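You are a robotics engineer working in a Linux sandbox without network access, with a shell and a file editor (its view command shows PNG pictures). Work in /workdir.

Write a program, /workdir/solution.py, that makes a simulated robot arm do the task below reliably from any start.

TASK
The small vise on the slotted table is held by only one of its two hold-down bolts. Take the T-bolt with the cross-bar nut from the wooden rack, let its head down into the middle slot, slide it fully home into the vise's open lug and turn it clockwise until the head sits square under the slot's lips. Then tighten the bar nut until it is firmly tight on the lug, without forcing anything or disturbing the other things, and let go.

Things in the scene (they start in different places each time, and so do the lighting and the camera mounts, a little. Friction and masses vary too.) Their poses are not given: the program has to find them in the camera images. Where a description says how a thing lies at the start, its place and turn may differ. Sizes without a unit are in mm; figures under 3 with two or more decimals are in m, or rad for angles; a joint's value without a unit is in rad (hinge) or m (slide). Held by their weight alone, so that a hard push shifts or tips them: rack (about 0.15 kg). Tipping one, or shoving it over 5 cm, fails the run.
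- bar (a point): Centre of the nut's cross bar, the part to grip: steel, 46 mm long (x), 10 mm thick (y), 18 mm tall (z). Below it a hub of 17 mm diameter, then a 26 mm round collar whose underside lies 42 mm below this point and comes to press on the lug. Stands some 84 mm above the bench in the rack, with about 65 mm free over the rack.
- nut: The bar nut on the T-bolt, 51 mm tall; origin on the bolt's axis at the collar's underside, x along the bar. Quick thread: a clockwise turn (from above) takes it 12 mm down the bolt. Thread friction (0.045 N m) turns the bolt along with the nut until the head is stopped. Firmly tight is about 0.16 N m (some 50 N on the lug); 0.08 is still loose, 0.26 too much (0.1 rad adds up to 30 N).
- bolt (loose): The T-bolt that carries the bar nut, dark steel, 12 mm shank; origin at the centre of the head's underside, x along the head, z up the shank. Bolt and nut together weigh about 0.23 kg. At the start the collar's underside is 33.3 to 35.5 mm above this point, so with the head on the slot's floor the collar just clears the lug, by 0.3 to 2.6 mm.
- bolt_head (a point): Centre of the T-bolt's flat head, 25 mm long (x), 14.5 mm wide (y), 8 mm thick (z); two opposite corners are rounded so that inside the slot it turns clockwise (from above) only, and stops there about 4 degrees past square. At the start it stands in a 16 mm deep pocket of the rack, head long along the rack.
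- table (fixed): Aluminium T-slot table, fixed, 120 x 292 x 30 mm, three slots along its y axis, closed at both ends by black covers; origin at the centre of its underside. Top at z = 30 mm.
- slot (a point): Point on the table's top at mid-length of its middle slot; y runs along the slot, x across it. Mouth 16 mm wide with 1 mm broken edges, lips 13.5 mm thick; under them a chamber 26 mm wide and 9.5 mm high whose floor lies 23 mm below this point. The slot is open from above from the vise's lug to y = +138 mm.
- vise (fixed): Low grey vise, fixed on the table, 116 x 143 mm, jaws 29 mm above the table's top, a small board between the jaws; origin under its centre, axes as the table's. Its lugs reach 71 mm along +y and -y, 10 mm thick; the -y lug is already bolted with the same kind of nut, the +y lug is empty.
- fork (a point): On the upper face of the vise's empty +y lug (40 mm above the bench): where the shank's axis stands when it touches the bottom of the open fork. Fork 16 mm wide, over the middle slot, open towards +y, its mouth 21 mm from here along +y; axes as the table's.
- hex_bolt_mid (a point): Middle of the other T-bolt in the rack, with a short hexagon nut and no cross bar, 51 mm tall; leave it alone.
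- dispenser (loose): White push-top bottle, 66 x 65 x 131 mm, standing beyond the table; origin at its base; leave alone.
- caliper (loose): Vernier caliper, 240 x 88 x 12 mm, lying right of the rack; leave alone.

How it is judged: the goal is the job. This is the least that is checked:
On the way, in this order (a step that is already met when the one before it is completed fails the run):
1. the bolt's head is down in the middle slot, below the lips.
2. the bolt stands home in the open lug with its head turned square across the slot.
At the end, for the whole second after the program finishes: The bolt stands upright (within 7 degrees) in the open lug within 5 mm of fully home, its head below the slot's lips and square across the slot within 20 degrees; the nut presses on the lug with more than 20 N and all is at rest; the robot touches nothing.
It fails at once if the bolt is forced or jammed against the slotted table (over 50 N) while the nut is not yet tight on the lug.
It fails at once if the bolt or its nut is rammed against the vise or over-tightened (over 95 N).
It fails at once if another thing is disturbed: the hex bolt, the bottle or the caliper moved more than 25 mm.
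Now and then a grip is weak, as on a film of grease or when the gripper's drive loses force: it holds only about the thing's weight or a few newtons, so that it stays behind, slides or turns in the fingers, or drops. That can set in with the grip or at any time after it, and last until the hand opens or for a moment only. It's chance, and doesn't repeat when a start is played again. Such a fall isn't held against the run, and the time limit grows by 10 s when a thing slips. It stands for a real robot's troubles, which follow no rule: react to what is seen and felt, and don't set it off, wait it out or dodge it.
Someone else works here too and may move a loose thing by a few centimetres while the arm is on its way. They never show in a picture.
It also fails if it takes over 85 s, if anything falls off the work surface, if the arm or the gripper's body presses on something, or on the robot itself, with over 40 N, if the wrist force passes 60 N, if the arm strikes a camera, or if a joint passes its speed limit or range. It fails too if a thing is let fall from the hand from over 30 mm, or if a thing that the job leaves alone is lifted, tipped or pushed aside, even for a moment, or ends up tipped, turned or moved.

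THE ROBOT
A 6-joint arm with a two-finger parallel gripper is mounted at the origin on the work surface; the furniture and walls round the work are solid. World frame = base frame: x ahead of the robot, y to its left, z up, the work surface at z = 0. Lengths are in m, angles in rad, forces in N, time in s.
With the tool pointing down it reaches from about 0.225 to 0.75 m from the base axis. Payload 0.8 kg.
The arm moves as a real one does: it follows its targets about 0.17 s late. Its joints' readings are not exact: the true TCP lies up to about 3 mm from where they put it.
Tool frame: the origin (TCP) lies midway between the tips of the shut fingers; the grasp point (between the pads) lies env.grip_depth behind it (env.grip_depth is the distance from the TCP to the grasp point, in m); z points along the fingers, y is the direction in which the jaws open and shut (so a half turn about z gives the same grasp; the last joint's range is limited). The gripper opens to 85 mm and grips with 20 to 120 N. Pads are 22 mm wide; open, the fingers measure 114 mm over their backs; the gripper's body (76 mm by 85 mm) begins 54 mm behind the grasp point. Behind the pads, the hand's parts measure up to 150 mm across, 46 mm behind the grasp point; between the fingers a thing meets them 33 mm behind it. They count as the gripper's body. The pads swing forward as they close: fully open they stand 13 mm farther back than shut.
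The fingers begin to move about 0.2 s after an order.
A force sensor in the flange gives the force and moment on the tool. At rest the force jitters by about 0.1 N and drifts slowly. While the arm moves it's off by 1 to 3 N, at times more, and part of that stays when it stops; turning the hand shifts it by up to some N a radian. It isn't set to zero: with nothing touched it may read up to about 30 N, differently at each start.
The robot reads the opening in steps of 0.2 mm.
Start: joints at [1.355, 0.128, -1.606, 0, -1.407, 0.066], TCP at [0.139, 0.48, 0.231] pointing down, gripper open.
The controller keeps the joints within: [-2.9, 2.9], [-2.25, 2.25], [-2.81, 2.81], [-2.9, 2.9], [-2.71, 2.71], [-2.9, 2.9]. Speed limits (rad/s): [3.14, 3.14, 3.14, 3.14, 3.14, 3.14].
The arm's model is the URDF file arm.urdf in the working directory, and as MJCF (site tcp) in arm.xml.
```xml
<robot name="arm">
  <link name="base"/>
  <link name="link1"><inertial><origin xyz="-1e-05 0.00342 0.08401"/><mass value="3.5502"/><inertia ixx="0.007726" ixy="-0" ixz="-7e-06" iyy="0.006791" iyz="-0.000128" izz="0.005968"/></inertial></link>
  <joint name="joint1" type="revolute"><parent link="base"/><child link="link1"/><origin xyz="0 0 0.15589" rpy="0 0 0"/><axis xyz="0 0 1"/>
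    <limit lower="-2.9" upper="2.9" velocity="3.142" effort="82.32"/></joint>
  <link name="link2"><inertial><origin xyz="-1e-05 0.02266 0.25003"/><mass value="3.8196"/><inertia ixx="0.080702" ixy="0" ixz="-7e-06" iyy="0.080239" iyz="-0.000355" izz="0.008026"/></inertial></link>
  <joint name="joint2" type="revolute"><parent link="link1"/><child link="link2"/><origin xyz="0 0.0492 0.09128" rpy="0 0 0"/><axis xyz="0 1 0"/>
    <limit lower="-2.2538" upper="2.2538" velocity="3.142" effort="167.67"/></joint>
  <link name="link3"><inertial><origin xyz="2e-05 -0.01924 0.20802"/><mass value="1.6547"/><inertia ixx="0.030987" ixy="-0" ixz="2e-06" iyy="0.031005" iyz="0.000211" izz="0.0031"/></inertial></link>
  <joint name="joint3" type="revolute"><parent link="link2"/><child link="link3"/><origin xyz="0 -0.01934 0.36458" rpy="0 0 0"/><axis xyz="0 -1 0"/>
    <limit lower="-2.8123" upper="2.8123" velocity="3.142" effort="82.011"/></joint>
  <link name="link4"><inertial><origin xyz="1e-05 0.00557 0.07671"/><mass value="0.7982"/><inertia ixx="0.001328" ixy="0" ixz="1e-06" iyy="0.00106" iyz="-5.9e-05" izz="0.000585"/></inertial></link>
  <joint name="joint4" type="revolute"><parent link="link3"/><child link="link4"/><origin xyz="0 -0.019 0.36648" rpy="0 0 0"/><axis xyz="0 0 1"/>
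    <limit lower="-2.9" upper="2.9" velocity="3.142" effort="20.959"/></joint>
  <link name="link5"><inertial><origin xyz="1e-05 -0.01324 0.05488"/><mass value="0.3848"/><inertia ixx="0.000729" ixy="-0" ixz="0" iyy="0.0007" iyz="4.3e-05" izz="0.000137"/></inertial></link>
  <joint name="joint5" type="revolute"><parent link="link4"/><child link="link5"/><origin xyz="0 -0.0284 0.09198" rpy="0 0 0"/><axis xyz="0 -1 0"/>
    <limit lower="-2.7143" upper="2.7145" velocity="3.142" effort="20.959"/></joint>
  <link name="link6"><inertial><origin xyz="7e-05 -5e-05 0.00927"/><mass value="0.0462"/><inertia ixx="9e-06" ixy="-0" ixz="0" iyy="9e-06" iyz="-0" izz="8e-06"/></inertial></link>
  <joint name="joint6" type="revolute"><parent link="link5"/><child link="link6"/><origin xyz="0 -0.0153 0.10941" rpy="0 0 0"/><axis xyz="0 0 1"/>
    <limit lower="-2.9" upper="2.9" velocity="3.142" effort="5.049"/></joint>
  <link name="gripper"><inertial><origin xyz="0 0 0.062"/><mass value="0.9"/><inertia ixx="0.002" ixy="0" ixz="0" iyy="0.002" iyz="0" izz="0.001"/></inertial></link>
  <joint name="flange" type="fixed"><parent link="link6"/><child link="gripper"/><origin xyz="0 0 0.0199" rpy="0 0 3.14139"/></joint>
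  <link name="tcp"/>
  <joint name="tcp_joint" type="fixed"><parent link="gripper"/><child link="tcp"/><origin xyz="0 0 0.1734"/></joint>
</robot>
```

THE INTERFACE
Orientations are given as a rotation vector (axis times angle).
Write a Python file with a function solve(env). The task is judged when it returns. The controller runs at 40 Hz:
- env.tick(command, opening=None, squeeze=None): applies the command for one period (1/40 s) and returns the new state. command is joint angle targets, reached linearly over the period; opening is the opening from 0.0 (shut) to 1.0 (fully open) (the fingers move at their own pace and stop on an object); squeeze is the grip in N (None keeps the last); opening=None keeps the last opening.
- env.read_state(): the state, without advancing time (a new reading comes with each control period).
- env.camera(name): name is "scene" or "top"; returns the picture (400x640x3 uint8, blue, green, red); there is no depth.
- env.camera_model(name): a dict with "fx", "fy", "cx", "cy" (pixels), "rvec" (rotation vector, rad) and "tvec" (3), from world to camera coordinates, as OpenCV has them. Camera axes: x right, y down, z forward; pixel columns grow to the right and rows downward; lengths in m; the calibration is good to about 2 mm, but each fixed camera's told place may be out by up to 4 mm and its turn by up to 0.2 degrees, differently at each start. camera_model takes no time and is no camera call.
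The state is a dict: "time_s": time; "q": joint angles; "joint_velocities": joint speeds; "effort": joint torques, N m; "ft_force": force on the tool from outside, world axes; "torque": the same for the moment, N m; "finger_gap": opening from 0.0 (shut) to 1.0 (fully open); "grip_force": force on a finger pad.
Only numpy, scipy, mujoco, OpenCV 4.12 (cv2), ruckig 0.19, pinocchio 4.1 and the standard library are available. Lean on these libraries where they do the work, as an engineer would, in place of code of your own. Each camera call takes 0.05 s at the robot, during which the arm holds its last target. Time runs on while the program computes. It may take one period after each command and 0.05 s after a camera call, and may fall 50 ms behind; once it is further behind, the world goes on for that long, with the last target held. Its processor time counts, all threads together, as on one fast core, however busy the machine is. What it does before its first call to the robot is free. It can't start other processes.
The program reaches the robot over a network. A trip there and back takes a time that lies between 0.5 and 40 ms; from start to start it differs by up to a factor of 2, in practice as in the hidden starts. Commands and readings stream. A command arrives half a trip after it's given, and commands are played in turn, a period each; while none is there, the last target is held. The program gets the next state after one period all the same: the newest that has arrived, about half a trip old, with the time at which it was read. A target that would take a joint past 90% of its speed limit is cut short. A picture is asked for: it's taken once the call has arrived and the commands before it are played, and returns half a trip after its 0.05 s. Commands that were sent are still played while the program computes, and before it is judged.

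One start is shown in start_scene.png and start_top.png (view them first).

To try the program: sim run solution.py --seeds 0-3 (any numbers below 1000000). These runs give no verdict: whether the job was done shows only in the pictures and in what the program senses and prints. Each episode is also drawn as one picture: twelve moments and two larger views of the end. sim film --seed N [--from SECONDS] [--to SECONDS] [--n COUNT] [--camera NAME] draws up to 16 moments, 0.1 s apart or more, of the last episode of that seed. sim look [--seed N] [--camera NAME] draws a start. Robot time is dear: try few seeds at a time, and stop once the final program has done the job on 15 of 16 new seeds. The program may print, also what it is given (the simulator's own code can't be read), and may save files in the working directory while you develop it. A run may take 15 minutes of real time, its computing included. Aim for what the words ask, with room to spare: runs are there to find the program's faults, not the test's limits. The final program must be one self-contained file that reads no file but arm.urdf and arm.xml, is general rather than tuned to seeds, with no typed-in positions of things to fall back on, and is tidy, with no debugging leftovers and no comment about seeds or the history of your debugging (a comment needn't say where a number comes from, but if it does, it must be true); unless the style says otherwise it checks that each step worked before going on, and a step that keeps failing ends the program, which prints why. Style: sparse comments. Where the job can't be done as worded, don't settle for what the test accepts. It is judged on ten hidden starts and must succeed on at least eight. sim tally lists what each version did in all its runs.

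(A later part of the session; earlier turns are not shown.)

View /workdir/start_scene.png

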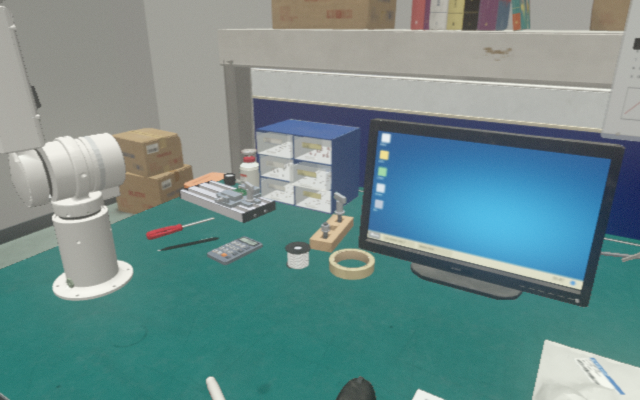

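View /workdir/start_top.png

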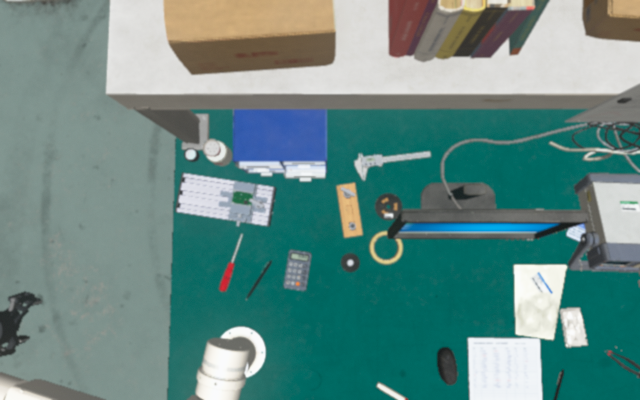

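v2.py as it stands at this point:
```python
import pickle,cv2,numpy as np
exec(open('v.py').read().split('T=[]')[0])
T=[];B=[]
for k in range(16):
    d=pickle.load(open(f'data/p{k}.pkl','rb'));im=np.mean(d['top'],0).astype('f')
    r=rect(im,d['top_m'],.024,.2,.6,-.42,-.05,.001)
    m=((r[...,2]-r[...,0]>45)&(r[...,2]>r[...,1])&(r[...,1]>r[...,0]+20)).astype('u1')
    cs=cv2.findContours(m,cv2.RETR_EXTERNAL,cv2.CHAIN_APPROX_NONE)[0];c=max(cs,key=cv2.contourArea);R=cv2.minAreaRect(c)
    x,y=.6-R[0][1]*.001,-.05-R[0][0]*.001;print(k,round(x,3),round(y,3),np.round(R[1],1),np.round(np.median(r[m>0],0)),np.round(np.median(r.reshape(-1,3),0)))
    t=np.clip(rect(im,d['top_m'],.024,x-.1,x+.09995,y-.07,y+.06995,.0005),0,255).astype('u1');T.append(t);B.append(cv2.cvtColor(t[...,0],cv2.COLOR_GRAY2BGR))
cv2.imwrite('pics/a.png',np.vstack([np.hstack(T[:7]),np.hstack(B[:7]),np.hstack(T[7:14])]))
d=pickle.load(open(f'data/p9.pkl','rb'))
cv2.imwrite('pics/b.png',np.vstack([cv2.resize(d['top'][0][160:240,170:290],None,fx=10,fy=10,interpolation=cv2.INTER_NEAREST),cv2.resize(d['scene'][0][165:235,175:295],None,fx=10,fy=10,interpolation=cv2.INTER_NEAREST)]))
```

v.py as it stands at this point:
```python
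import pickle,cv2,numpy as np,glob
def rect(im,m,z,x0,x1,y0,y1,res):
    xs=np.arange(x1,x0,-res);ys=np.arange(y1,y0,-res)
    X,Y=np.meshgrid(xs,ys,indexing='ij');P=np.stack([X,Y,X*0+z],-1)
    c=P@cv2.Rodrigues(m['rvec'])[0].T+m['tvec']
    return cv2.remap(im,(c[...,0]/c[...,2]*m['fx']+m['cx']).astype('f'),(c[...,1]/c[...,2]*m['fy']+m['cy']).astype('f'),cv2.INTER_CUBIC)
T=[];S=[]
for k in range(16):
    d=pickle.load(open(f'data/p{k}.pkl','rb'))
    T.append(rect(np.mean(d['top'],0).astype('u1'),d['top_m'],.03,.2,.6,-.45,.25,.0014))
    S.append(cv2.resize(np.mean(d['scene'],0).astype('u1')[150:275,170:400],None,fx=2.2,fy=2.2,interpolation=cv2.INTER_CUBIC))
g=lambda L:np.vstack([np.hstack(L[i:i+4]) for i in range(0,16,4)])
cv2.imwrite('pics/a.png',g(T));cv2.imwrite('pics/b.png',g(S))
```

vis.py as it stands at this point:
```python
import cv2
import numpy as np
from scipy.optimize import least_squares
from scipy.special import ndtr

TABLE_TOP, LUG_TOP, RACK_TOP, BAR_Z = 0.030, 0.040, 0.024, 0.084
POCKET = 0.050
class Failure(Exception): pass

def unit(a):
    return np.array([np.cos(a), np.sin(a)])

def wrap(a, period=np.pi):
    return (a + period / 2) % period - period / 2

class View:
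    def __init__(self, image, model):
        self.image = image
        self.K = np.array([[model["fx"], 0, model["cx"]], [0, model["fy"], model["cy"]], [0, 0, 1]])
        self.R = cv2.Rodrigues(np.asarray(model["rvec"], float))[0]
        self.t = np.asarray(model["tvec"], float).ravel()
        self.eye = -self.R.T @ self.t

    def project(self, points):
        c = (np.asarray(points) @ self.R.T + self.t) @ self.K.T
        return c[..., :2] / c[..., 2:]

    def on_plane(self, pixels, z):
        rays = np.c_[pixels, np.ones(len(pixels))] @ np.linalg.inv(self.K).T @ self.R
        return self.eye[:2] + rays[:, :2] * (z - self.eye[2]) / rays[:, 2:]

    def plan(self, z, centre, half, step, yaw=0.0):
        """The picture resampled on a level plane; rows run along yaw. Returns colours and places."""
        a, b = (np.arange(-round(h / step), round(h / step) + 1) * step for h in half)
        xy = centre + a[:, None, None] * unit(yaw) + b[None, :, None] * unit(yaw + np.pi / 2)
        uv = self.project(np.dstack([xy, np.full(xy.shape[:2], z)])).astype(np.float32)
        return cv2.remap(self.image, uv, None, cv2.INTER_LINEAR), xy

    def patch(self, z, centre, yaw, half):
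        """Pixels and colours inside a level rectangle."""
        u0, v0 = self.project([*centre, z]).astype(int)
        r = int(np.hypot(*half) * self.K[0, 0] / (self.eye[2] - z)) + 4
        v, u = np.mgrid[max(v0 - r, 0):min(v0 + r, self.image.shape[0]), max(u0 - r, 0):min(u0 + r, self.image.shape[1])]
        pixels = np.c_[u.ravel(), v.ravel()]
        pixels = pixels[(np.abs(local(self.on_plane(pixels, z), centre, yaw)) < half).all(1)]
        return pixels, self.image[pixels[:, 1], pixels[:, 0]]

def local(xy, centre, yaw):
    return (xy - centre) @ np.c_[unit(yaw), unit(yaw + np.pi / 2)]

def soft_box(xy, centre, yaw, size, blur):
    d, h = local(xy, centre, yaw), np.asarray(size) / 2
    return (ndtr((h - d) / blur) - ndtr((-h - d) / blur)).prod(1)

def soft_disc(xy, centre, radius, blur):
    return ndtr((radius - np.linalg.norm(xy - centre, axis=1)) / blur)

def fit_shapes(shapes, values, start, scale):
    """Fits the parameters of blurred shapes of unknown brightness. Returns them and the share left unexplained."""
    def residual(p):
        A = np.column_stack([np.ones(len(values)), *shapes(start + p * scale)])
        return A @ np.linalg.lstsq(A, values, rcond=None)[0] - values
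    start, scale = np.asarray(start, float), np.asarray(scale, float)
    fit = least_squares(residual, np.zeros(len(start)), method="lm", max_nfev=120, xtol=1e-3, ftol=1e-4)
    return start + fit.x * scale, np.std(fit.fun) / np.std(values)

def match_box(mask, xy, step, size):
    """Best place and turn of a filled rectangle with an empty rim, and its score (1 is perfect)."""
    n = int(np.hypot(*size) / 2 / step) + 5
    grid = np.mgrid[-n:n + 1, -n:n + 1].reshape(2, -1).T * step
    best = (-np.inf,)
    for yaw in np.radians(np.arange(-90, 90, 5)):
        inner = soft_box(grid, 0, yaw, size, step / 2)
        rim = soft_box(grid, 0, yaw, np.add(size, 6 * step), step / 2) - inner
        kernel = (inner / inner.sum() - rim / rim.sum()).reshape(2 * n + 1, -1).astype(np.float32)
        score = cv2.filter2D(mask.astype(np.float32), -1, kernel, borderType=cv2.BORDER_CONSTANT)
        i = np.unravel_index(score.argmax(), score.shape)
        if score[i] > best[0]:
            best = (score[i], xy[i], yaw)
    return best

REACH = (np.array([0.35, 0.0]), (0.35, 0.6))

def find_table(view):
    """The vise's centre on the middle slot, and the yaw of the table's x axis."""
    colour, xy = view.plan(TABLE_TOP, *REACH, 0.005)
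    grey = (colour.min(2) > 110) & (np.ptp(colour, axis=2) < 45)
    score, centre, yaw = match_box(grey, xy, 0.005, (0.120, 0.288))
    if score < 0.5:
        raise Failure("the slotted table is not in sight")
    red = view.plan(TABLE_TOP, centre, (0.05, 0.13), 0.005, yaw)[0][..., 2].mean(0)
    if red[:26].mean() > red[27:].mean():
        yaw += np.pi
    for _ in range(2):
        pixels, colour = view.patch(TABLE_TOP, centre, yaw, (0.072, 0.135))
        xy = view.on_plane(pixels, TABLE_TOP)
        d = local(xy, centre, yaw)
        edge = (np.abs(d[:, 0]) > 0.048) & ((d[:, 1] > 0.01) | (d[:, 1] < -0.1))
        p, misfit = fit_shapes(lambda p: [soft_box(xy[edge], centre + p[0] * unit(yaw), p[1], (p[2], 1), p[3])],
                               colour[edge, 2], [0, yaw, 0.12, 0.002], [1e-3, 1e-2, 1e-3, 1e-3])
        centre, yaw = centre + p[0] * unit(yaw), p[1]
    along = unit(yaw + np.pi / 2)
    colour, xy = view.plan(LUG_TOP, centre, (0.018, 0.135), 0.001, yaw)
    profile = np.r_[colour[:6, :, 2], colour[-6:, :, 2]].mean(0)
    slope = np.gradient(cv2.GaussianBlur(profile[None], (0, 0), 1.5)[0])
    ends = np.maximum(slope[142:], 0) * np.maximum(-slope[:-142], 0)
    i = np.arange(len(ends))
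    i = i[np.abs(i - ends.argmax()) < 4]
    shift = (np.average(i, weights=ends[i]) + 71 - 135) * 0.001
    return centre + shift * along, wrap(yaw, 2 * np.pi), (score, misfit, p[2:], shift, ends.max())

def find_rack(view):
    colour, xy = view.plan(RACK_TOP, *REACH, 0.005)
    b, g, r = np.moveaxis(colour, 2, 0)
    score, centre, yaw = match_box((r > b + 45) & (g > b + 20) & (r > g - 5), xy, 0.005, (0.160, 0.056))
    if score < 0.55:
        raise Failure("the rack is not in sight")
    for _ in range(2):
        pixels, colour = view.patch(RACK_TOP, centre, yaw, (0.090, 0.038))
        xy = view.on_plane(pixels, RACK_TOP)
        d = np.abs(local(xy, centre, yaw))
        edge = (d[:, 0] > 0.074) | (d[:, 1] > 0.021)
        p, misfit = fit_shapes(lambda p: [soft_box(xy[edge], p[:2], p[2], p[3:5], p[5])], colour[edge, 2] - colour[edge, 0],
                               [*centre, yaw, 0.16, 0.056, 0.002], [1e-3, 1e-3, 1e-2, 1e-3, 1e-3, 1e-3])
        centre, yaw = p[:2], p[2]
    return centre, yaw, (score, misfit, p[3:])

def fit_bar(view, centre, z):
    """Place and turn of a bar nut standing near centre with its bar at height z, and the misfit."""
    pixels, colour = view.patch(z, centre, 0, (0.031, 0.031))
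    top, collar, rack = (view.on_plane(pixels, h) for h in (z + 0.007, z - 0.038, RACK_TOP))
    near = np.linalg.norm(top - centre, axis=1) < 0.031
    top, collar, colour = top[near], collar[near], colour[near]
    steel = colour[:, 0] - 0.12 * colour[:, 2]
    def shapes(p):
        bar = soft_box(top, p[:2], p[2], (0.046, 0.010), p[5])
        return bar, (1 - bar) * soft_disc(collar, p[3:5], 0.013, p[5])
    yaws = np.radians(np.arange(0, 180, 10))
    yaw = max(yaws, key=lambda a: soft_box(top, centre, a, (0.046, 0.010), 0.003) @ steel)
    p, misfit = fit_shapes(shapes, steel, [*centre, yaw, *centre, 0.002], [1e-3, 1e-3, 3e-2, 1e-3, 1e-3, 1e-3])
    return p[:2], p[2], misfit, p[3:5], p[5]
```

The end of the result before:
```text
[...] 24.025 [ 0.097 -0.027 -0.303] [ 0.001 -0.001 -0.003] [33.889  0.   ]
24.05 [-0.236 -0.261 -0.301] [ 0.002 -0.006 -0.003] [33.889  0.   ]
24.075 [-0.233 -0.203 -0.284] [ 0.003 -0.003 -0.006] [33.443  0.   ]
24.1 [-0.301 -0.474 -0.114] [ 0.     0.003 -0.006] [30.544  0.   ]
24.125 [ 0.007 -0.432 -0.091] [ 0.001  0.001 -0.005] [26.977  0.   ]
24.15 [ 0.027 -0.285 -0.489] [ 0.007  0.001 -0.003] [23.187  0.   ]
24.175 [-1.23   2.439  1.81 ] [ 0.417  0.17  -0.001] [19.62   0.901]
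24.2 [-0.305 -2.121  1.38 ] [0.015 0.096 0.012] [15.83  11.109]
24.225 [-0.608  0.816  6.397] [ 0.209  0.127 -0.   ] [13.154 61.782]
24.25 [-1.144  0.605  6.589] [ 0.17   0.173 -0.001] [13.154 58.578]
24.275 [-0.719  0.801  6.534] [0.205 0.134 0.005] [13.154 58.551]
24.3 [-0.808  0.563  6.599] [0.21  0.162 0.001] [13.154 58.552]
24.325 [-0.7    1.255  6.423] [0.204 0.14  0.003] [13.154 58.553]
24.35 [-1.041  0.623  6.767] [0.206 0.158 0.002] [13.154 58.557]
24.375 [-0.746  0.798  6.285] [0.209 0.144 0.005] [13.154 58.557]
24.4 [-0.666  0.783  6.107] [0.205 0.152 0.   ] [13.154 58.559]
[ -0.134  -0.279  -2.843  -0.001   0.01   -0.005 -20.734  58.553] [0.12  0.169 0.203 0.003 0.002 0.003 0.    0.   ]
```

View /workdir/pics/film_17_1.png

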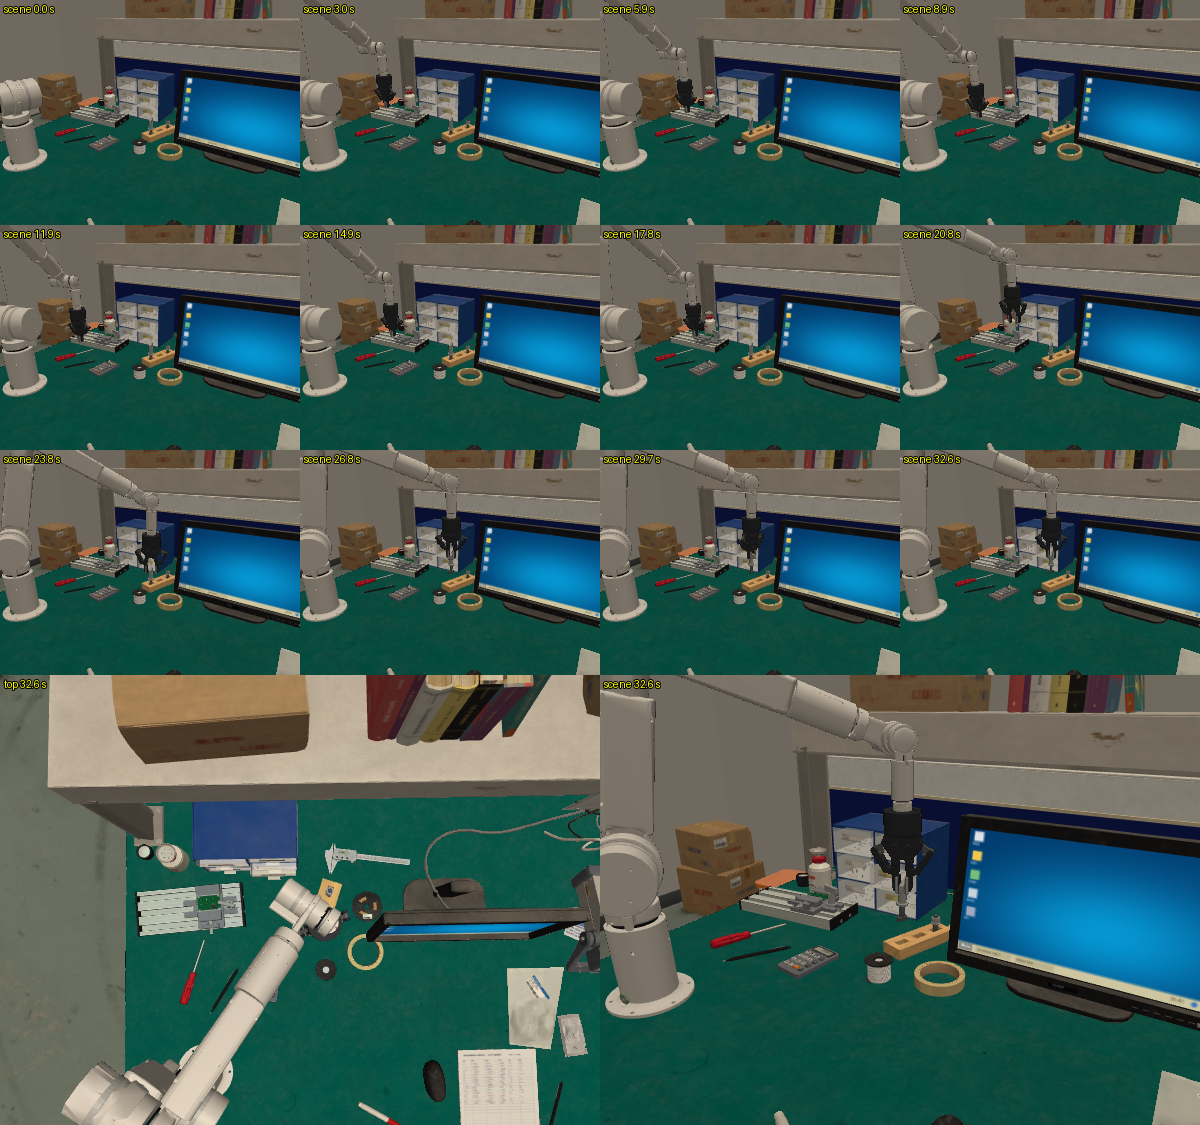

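```bash
cd /workdir; cat > t2.py <<'E'
from vis import *
import pickle
d=pickle.load(open('data/p9.pkl','rb'));T=View(np.mean(d['top'],0).astype('f'),d['top_m']);S=View(np.mean(d['scene'],0).astype('f'),d['scene_m'])
out=[]
for V,(u0,v0,w,h) in((T,(170,120,250,130)),(S,(190,110,250,130))):
    im=cv2.resize(V.image[v0:v0+h,u0:u0+w],None,fx=6,fy=6,interpolation=2).clip(0,255).astype('u1')
    for u in range(u0,u0+w,10):cv2.putText(im,str(u),((u-u0)*6,12),0,.4,(0,0,255));cv2.line(im,((u-u0)*6+3,0),((u-u0)*6+3,30),(0,0,255))
    for v in range(v0,v0+h,10):cv2.putText(im,str(v),(0,(v-v0)*6),0,.4,(0,0,255));cv2.line(im,(0,(v-v0)*6+3),(30,(v-v0)*6+3),(0,0,255))
    out.append(im)
cv2.imwrite('pics/a.png',np.vstack(out))
for n,p in dict(cabL=(234,163),cabR=(326,163),drawR=(326,178),handleR=(304,182),handleL=(264,176),monitor=(395,225)).items():
    print(n,[T.on_plane(np.array([p]),z)[0].round(3) for z in(.05,.1,.15,.2,.3)])
E
python t2.py
```

View /workdir/pics/a.png

```text
cabL [array([0.58 , 0.041]), array([0.571, 0.03 ]), array([0.561, 0.019]), array([0.552, 0.009]), array([ 0.533, -0.013])]
cabR [array([ 0.583, -0.241]), array([ 0.573, -0.241]), array([ 0.564, -0.242]), array([ 0.554, -0.242]), array([ 0.536, -0.243])]
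drawR [array([ 0.536, -0.241]), array([ 0.529, -0.242]), array([ 0.521, -0.242]), array([ 0.513, -0.243]), array([ 0.498, -0.244])]
handleR [array([ 0.524, -0.174]), array([ 0.516, -0.177]), array([ 0.509, -0.18 ]), array([ 0.502, -0.183]), array([ 0.487, -0.189])]
handleL [array([ 0.541, -0.052]), array([ 0.533, -0.059]), array([ 0.525, -0.067]), array([ 0.517, -0.074]), array([ 0.501, -0.089])]
monitor [array([ 0.396, -0.45 ]), array([ 0.393, -0.443]), array([ 0.391, -0.436]), array([ 0.388, -0.428]), array([ 0.383, -0.414])]
```

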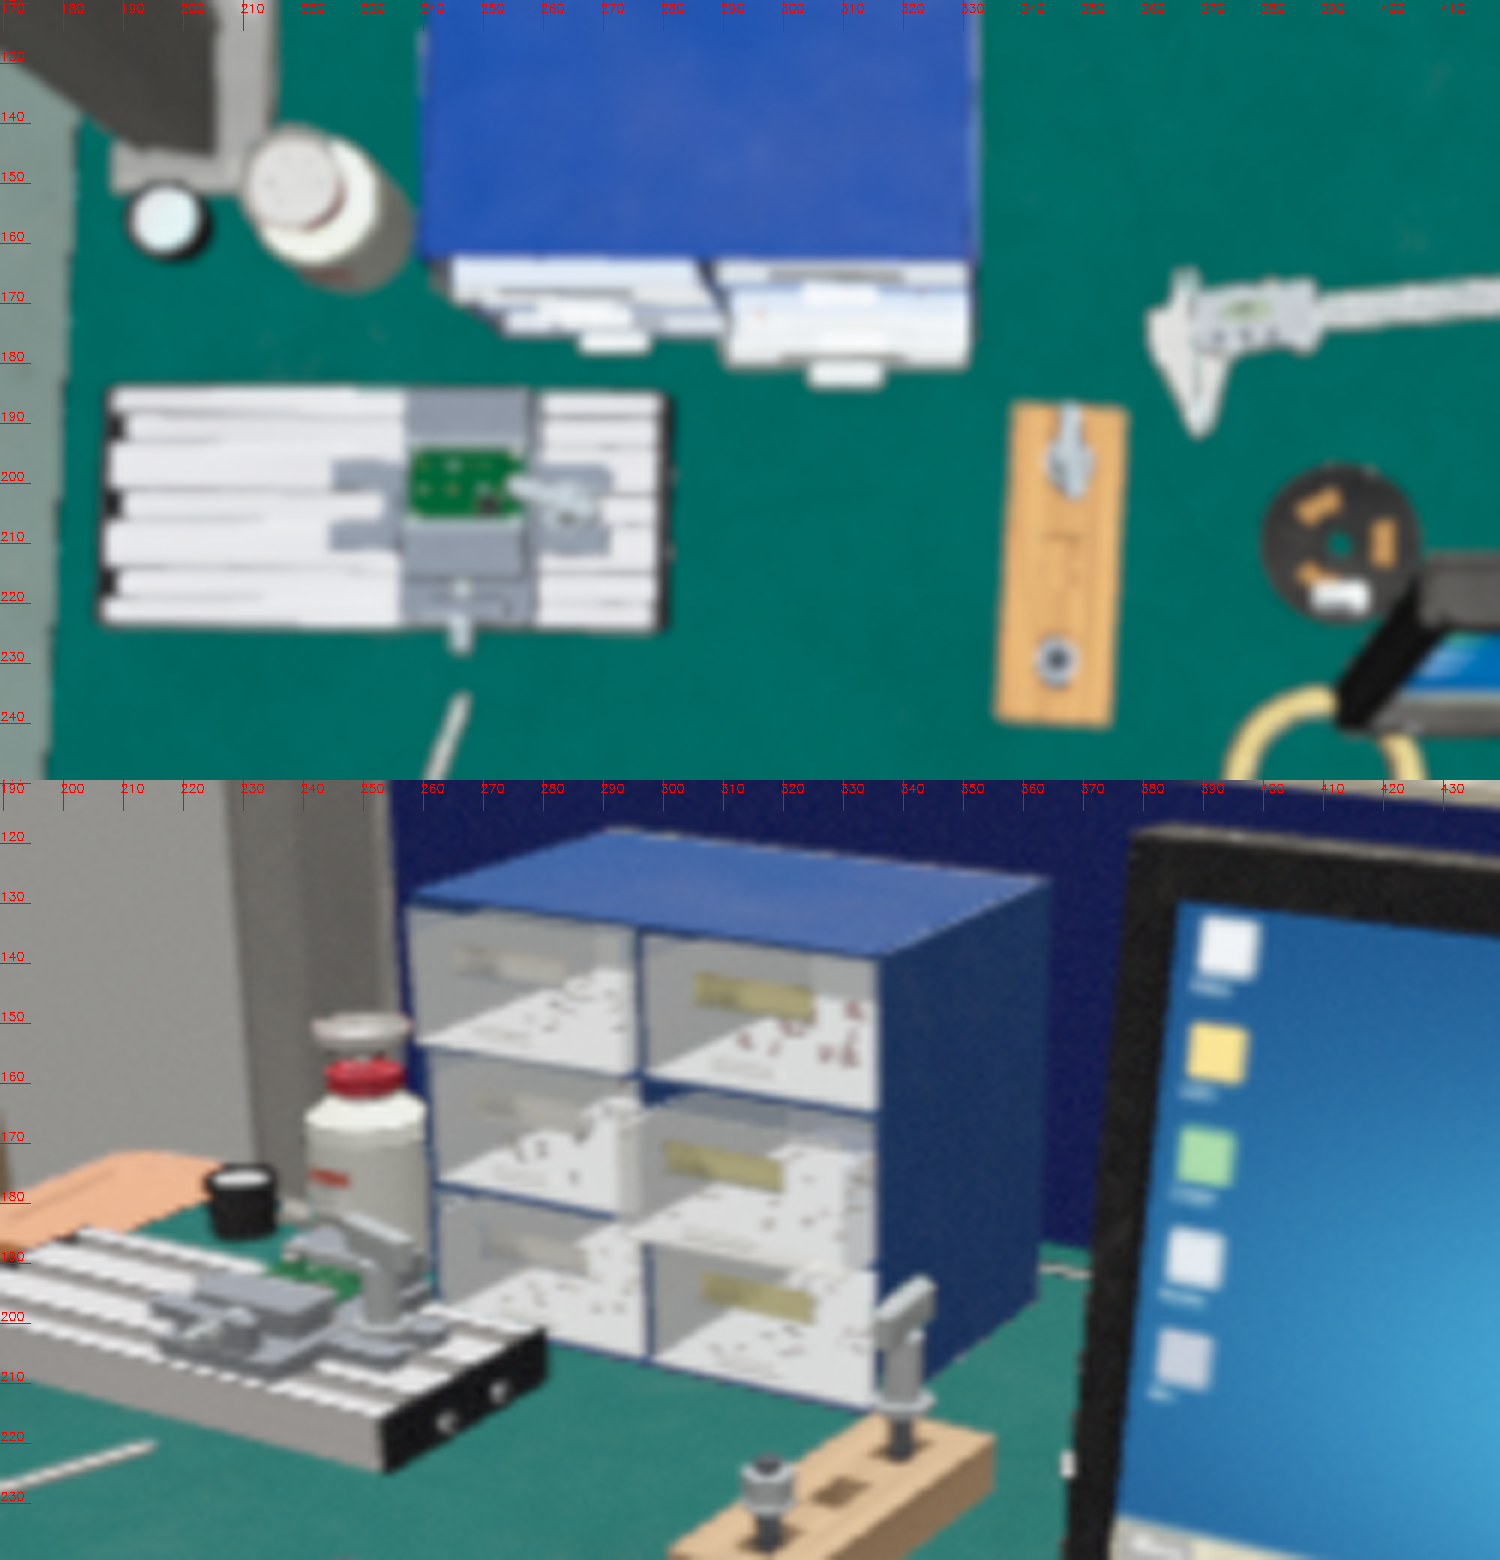

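```bash
cd /workdir; python - <<'E'
v=open('vis.py').read()
body=v[v.index('def unit'):]
body=body.replace(", wrap(yaw, 2 * np.pi), (score, misfit, p[2:], shift, ends.max())",", wrap(yaw, 2 * np.pi)").replace("return centre, yaw, (score, misfit, p[3:])","return centre, yaw").replace("p[2], misfit, p[3:5], p[5]","p[2], misfit")
open('part_vis.py','w').write(body)
E
cat > part_head.py <<'E'
"""Takes the bar-nut T-bolt from the rack, seats it in the vise's open lug and tightens it."""
from collections import deque

import cv2
import mujoco
import numpy as np
from ruckig import InputParameter, OutputParameter, Result, Ruckig, Synchronization
from scipy.optimize import least_squares
from scipy.special import ndtr

DT = 1 / 40
TABLE_TOP, SLOT_FLOOR, LUG_TOP, RACK_TOP, BAR_Z = 0.030, 0.007, 0.040, 0.024, 0.084
LUG_END, FORK, ENTRY = 0.071, 0.050, 0.092  # along the slot, from the vise's centre
POCKET, POCKET_FLOOR = 0.050, 0.008
LEAD = 0.012 / (2 * np.pi)
FLANGE = 0.1734
PAD_HALF_WIDTH, TIP_THICKNESS = 0.011, 0.007
TIP_BELOW_BAR = 0.007
BAR_OPENING, SQUEEZE = 0.36, 100
TIGHT = 0.16


class Failure(Exception):
    pass


class Slip(Failure):
    pass


E
cat > part_job.py <<'E'

def wood_near(view, centre):
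    u, v = view.project([*centre, RACK_TOP]).astype(int)
    b, g, r = np.moveaxis(view.image, 2, 0)
    mask = np.zeros(b.shape, np.uint8)
    window = np.s_[max(v - 25, 0):v + 25, max(u - 55, 0):u + 55]
    mask[window] = ((r > b + 25) & (r > g + 8))[window]
    return mask


def down(yaw):
    c, s = np.cos(yaw), np.sin(yaw)
    return np.array([[c, s, 0], [s, -c, 0], [0, 0, -1]])


class Arm:
    """Cartesian control of the downward tool; a pose is x, y, z, yaw."""

    def __init__(self, env):
        self.env = env
        self.model = mujoco.MjModel.from_xml_path("arm.xml")
        self.data = mujoco.MjData(self.model)
        self.wrenches = deque(maxlen=8)
        self.watch = None
        self.sense(env.read_state())
        self.q = np.array(self.state["q"])
        R = self.fk(self.q)[1]
        self.goal = np.r_[self.tcp, np.arctan2(R[1, 0], R[0, 0])]

    def fk(self, q):
        self.data.qpos[:] = q
        mujoco.mj_kinematics(self.model, self.data)
        return self.data.site_xpos[0].copy(), self.data.site_xmat[0].reshape(3, 3).copy()

    def ik(self, pose):
        q, J, target = self.q.copy(), np.zeros((6, 6)), down(pose[3])
        for _ in range(20):
            p, R = self.fk(q)
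            turn = target @ R.T
            error = np.r_[pose[:3] - p, (turn - turn.T)[[2, 0, 1], [1, 2, 0]] / 2]
            if np.abs(error).max() < 1e-6 and np.abs(q).max() < 2.88:
                return q
            mujoco.mj_comPos(self.model, self.data)
            mujoco.mj_jacSite(self.model, self.data, J[:3], J[3:], 0)
            q += np.linalg.solve(J, error)
        raise Failure("a pose is out of the arm's reach")

    def sense(self, state):
        self.state = state
        self.tcp = self.fk(state["q"])[0]
        self.gap = state["finger_gap"] * 0.085
        self.wrenches.append(np.r_[state["ft_force"], state["torque"]])

    def wrench(self, n=2):
        return np.mean(list(self.wrenches)[-n:], axis=0)

    def force(self, zero, lever=FLANGE, n=2):
        """Contact force since zero. Sideways it comes from the moments, which drift far less."""
        w = self.wrench(n) - zero
        return np.array([-w[4] / lever, w[3] / lever, w[2]])

    def yaw_lag(self):
        return self.state["q"][5] - self.q[5]

    def step(self, change=0.0, **hand):
        self.goal = self.goal + change
        self.q = self.ik(self.goal)
        self.sense(self.env.tick(self.q, **hand))
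        if self.watch:
            self.watch()

    def wait(self, seconds, **hand):
        for _ in range(round(seconds / DT)):
            self.step(**hand)

    def settle(self):
        self.wait(0.4)
        return self.wrench(5)

    def move(self, *poses, speed=0.35, blend=0.03):
        """Straight lines through the poses, with rounded corners."""
        planner, plan, out = Ruckig(4, DT), InputParameter(4), OutputParameter(4)
        plan.synchronization = Synchronization.Phase
        plan.current_position = list(self.goal)
        plan.max_velocity = [speed] * 3 + [1.6]
        plan.max_acceleration = [1.0] * 3 + [5.0]
        plan.max_jerk = [8.0] * 3 + [40.0]
        zero, trail = self.wrench(), deque([self.goal], maxlen=16)
        for i, pose in enumerate(poses):
            plan.target_position = list(pose)
            result = Result.Working
            while result == Result.Working:
                result = planner.update(plan, out)
                out.pass_to_input(plan)
                self.step(np.array(out.new_position) - self.goal)
                trail.append(self.goal)
                if np.linalg.norm(self.force(zero)) > 22:
                    for back in reversed(trail):
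                        self.step(back - self.goal)
                    raise Failure("the hand bumped into something")
                if i < len(poses) - 1 and np.linalg.norm(self.goal[:3] - pose[:3]) < blend:
                    break

    def rise(self, z, speed=0.2):
        self.move(np.r_[self.goal[:2], z, self.goal[3]], speed=speed)

    def feel(self, direction, distance, speed, limit, zero, lever=FLANGE, give=0.0):
        """Creeps on until something resists; returns the TCP there, or None. give: sideways m/s per N."""
        direction, start = np.asarray(direction, float), self.goal[:3]
        while True:
            force = self.force(zero, lever)
            arrived = (self.goal[:3] - start) @ direction >= distance
            if arrived or -force @ direction > limit:
                self.wait(0.1)
                if -self.force(zero, lever) @ direction > limit:
                    contact = self.tcp
                    self.step(np.r_[direction * ((contact - self.goal[:3]) @ direction), 0])
                    return contact
                if arrived:
                    return None
            side = np.r_[force[:2], 0]
            side -= direction * (side @ direction)
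            self.step(np.r_[speed * direction + np.clip(give * side, -0.005, 0.005), 0] * DT)

    def look(self, name, frames=1):
        image = np.mean([self.env.camera(name) for _ in range(frames)], axis=0, dtype=np.float32)
        return View(image, self.env.camera_model(name))


class Job:
    def __init__(self, env):
        self.arm = Arm(env)
        self.vise, self.yaw = find_table(self.arm.look("top", 2))
        self.across, self.along = unit(self.yaw), unit(self.yaw + np.pi / 2)
        self.offset = np.zeros(3)  # from camera coordinates to the arm's

    def report(self, text):
        print(f"{self.arm.state['time_s']:5.1f} s  {text}")

    def at(self, x, y, z, yaw):
        """A pose from table coordinates, with the origin under the vise's centre."""
        return np.r_[np.r_[self.vise + x * self.across + y * self.along, z] + self.offset, yaw]

    def on_table(self, point):
        return np.r_[local(point[:2] - self.offset[:2], self.vise, self.yaw), point[2] - self.offset[2]]

    def touch(self, direction, speed, limit, what):
        contact = self.arm.feel(direction, 0.028, speed, limit, self.arm.settle())
        if contact is None:
            raise Failure(f"{what} is not where the camera shows it")
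        return self.on_table(contact)

    def calibrate(self):
        """Touches the table and the lug with the shut fingers to tie the camera to the arm."""
        arm, yaw = self.arm, self.yaw
        arm.step(opening=0.0, squeeze=40)
        arm.move(self.at(-0.086, 0.11, 0.10, yaw), self.at(-0.085, 0.10, 0.024, yaw))
        x = self.touch([*self.across, 0], 0.012, 1.5, "the table's side")[0]
        self.offset[:2] += (x + 0.060 + PAD_HALF_WIDTH) * self.across
        arm.move(self.at(-0.076, 0.10, 0.030, yaw), self.at(-0.074, 0.10, 0.044, yaw),
                 self.at(-0.020, 0.094, 0.042, yaw), self.at(-0.016, 0.094, 0.0355, yaw), blend=0.004)
        self.offset[2] += self.touch([0, 0, -1], 0.006, 3.0, "the table's top")[2] - TABLE_TOP
        arm.move(self.at(-0.016, 0.092, 0.034, yaw))
        y = self.touch([*-self.along, 0], 0.012, 1.5, "the lug")[1]
        self.offset[:2] += (y - LUG_END - TIP_THICKNESS) * self.along
        arm.move(self.at(-0.018, 0.086, 0.040, yaw), self.at(-0.03, 0.09, 0.10, yaw), blend=0.004)
        self.report(f"camera tied to the arm, offset {np.round(self.offset * 1e3, 1)} mm")

    def lane(self, y, yaw):
        """A pose on the way past the table, on the robot's side of it."""
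        return self.at(-0.095, y, 0.14, yaw)

    def grip(self):
        arm = self.arm
        arm.wait(0.25, opening=0.0, squeeze=SQUEEZE)
        for _ in range(30):
            arm.step()
            if arm.state["grip_force"] > 0.7 * SQUEEZE:
                break
        arm.wait(0.15)
        self.held_gap = arm.gap
        self.report(f"grip {arm.gap * 1e3:.1f} mm {arm.state['grip_force']:.0f} N")
        if not (0.007 < arm.gap < 0.013 and arm.state["grip_force"] > 0.6 * SQUEEZE):
            raise Slip("the fingers have no firm hold of the bar")
        arm.watch = self.watch_grip

    def watch_grip(self):
        arm = self.arm
        if abs(arm.gap - self.held_gap) > 0.0008 or arm.state["grip_force"] < 0.5 * SQUEEZE:
            arm.watch = None
            raise Slip("the grip gave way")

    def release(self):
        self.arm.watch = None
        self.arm.wait(0.55, opening=BAR_OPENING)

    def pick(self):
        arm = self.arm
        scene, top = arm.look("scene"), arm.look("top", 2)
        rack, rack_yaw = find_rack(top)
        pockets = [rack + side * POCKET * unit(rack_yaw) for side in (1, -1)]
        (bar, yaw, misfit), pocket = min(((fit_bar(top, p, BAR_Z), p) for p in pockets), key=lambda f: f[0][2])
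        self.twist = wrap(yaw - rack_yaw)
        yaw = rack_yaw + self.twist
        place = (bar + pocket) / 2 + self.offset[:2]
        z = BAR_Z - TIP_BELOW_BAR + self.offset[2]
        self.report(f"bar {place} twist {np.degrees(self.twist):.1f} misfit {misfit:.2f}")
        arm.step(opening=BAR_OPENING)
        arm.move(self.lane(0.03, arm.goal[3]), self.lane(-0.10, yaw), np.r_[place, 0.125, yaw], np.r_[place, 0.105, yaw], blend=0.02)
        arm.wait(0.2)
        was = cv2.dilate(wood_near(scene, rack), np.ones((3, 3)))
        print('new wood', (wood_near(arm.look("scene"), rack) > was).sum())
        arm.rise(z, 0.06)
        arm.settle()
        print('new wood', (wood_near(arm.look("scene"), rack) > was).sum())
        empty = arm.wrench(5)
        self.grip()
        self.hang = z - self.offset[2] - POCKET_FLOOR
        arm.rise(z + 0.022, 0.05)
        self.report(f"weight {np.round(arm.settle() - empty, 3)}")
        arm.rise(0.14)

    def insert(self):
        arm, lever = self.arm, FLANGE + self.hang
        yaw = self.yaw + np.pi / 2 + self.twist
        above = TABLE_TOP + self.hang
        arm.move(self.lane(-0.10, (yaw + arm.goal[3]) / 2), self.lane(0.06, yaw), self.at(0, ENTRY, above + 0.025, yaw), blend=0.04)
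        for shift in (0, 2, -2, 4, -4):
            arm.move(self.at(shift * 1e-3, ENTRY, above + 0.003, yaw), speed=0.1)
            zero = arm.settle()
            if arm.feel([0, 0, -1], 0.008, 0.007, 7.0, zero, lever, 1e-3) is None:
                break
            self.report(f"blocked at {self.on_table(arm.tcp) - [0, 0, self.hang]}")
            arm.rise(above + 0.003 + self.offset[2])
        else:
            raise Failure("the head does not enter the slot")
        arm.feel([0, 0, -1], 0.014, 0.016, 7.0, zero, lever, 1e-3)
        floor = arm.feel([0, 0, -1], 0.010, 0.005, 3.5, zero, lever, 1e-3)
        self.report(f"floor at {self.on_table(floor) - [0, 0, self.hang]}")
        self.floor = floor[2]
        arm.rise(self.floor + 0.0008)
        self.zero = zero

    def slide(self):
        arm, lever = self.arm, FLANGE + self.hang - 0.025
        back = [*-self.along, 0]
        arm.wait(0.2)
        stop = arm.feel(back, self.on_table(arm.goal)[1] - FORK - 0.005, 0.025, 3.0, self.zero, lever, 1e-3)
        stop = arm.feel(back, 0.014, 0.007, 3.0, self.zero, lever, 1e-3)
        self.report(f"home at {self.on_table(stop)}")

    def tighten(self):
        arm, lever = self.arm, FLANGE + self.hang - 0.02
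        base = arm.settle()
        start, z0 = arm.goal[3], arm.goal[2]
        nut = 0.0344 + (self.twist - np.radians(22)) * LEAD
        drop = nut + SLOT_FLOOR + 0.0008 - LUG_TOP
        past = deque([base[5]], maxlen=50)
        while True:
            turned = start - arm.goal[3]
            rate = 0.8 if turned < 2.2 else 0.25
            force = arm.force(self.zero, lever)[:2] - 2.0 * self.along
            z = z0 - np.clip((turned - np.radians(94)) * LEAD, 0, drop)
            arm.step(np.r_[np.clip(1e-3 * force, -0.004, 0.004) * DT, z - arm.goal[2], -rate * DT])
            past.append(arm.wrench()[5])
            if turned > 2.2 and past[-1] - past[0] > 0.09 or turned > 4.5:
                break
        held = arm.settle()
        self.release()
        self.report(f"turned {np.degrees(turned):.0f}, torque {held - arm.settle()} at {self.on_table(arm.tcp)}")
        arm.rise(0.14)


def solve(env):
    try:
        job = Job(env)
        job.calibrate()
        job.pick()
        job.insert()
        job.slide()
        job.tighten()
    except Failure as failure:
        print("Stopped:", failure)
E
cat > part_dev.py <<'E'

_solve=solve
def solve(env):
    import pickle,sys,os,hashlib,traceback
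    log=[];ims=[];m=mujoco.MjModel.from_xml_path("arm.xml");d=mujoco.MjData(m);raw=[]
    def fk(q):
        d.qpos[:]=q;mujoco.mj_kinematics(m,d);R=d.site_xmat[0];return np.r_[d.site_xpos[0],np.arctan2(R[3],R[0])]
    class W:
        grip_depth=env.grip_depth
        def read_state(s):return env.read_state()
        def camera_model(s,n):return env.camera_model(n)
        def camera(s,n):
            i=env.camera(n);ims.append((raw[-1][2]['time_s'] if raw else 0,n,i));return i
        def tick(s,q,**k):
            st=env.tick(q,**k);f=sys._getframe(1)
            while f and not isinstance(f.f_locals.get('self'),Job):f=f.f_back
            raw.append((f.f_code.co_name if f else '',np.array(q),st));return st
    key='%.0f'%env.camera_model('top')['fx']+'_%.0f'%(env.camera_model('top')['tvec'][0]*-1e4);print('log',key)
    w=W()
    try:_solve(w)
    except Exception:traceback.print_exc(file=sys.stdout)
    w.camera('scene');w.camera('top')
    for t,q,s in raw:log.append((t,np.r_[s['time_s'],fk(q),fk(s['q']),s['ft_force'],s['torque'],s['finger_gap']*85,s['grip_force'],s['effort'],s['q']]))
    pickle.dump((log,ims,env.camera_model('scene'),env.camera_model('top')),open('data/r%s.pkl'%key,'wb'))
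E
cat > mk.sh <<'E'
cat part_head.py part_vis.py part_job.py > solution.py; cat solution.py part_dev.py > dev.py
E
sh mk.sh; sim run dev.py --seeds 0-2
```

```text
seed 0: ran (40.02 s, 0.21 s of it while the program computed)
  peaks (forces smoothed over 0.04 s; joint_speed as a share of its limit): {'wrist_N': 11.74, 'joint_speed': 0.64}
  printed:
    log 452_2412
     10.1 s  camera tied to the arm, offset [-5.1 -1.2 -1.1] mm
     10.1 s  bar [ 0.47663753 -0.34511834] twist 48.6 misfit 0.16
    new wood 0
    new wood 0
     14.9 s  grip 9.6 mm 98 N
     15.9 s  weight [ 0.677 -0.024 -3.115 -0.014 -0.014 -0.004]
     23.5 s  floor at [0.00054331 0.09205022 0.00344914]
     26.6 s  home at [0.00049901 0.04883734 0.07347291]
     37.9 s  turned 223, torque [ 3.76671051  5.35075476 -0.3194162   0.98620801 -0.55268228  0.24309113] at [-0.00080382  0.05088821  0.07009801]
seed 1: ran (39.31 s, 0.17 s of it while the program computed)
  peaks (forces smoothed over 0.04 s; joint_speed as a share of its limit): {'wrist_N': 12.61, 'joint_speed': 0.35}
  printed:
    log 452_2505
     10.5 s  camera tied to the arm, offset [ 0.4 -5.  -1.1] mm
     10.5 s  bar [ 0.38530021 -0.31271749] twist 38.5 misfit 0.25
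    new wood 0
    new wood 0
     15.1 s  grip 9.4 mm 98 N
     16.1 s  weight [-0.147 -0.2   -2.836 -0.004  0.01  -0.003]
     23.7 s  floor at [0.00035128 0.09206491 0.00341405]
     26.8 s  home at [-3.30849152e-06  4.90105266e-02  7.31784050e-02]
     37.2 s  turned 210, torque [ 1.17464598  2.97010337  4.06279938  0.52603981 -0.20738718  0.21760184] at [-0.0010927   0.05001924  0.07020882]
seed 2: ran (37.98 s, 0.14 s of it while the program computed)
  peaks (forces smoothed over 0.04 s; joint_speed as a share of its limit): {'wrist_N': 12.42, 'joint_speed': 0.44}
  printed:
    log 452_2378
     10.2 s  camera tied to the arm, offset [-5.5 -1.4 -1.1] mm
     10.2 s  bar [ 0.47573038 -0.30171317] twist 24.4 misfit 0.20
    new wood 0
    new wood 0
     14.8 s  grip 8.9 mm 98 N
     15.8 s  weight [-2.790e-01  5.700e-02 -2.804e+00  1.000e-03  0.000e+00 -1.000e-03]
     23.3 s  floor at [0.00017122 0.09203621 0.00351625]
     26.4 s  home at [0.00011839 0.04841711 0.07354506]
     35.8 s  turned 196, torque [-0.4495615   1.79292678  4.4429684   0.29471005  0.06844331  0.23091512] at [-0.00036119  0.04980212  0.07085579]
seed 0 drawn, picture: /workdir/pics/film_20_0.png
seed 1 drawn, picture: /workdir/pics/film_20_1.png
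seed 2 drawn, picture: /workdir/pics/film_20_2.png
3 run
```

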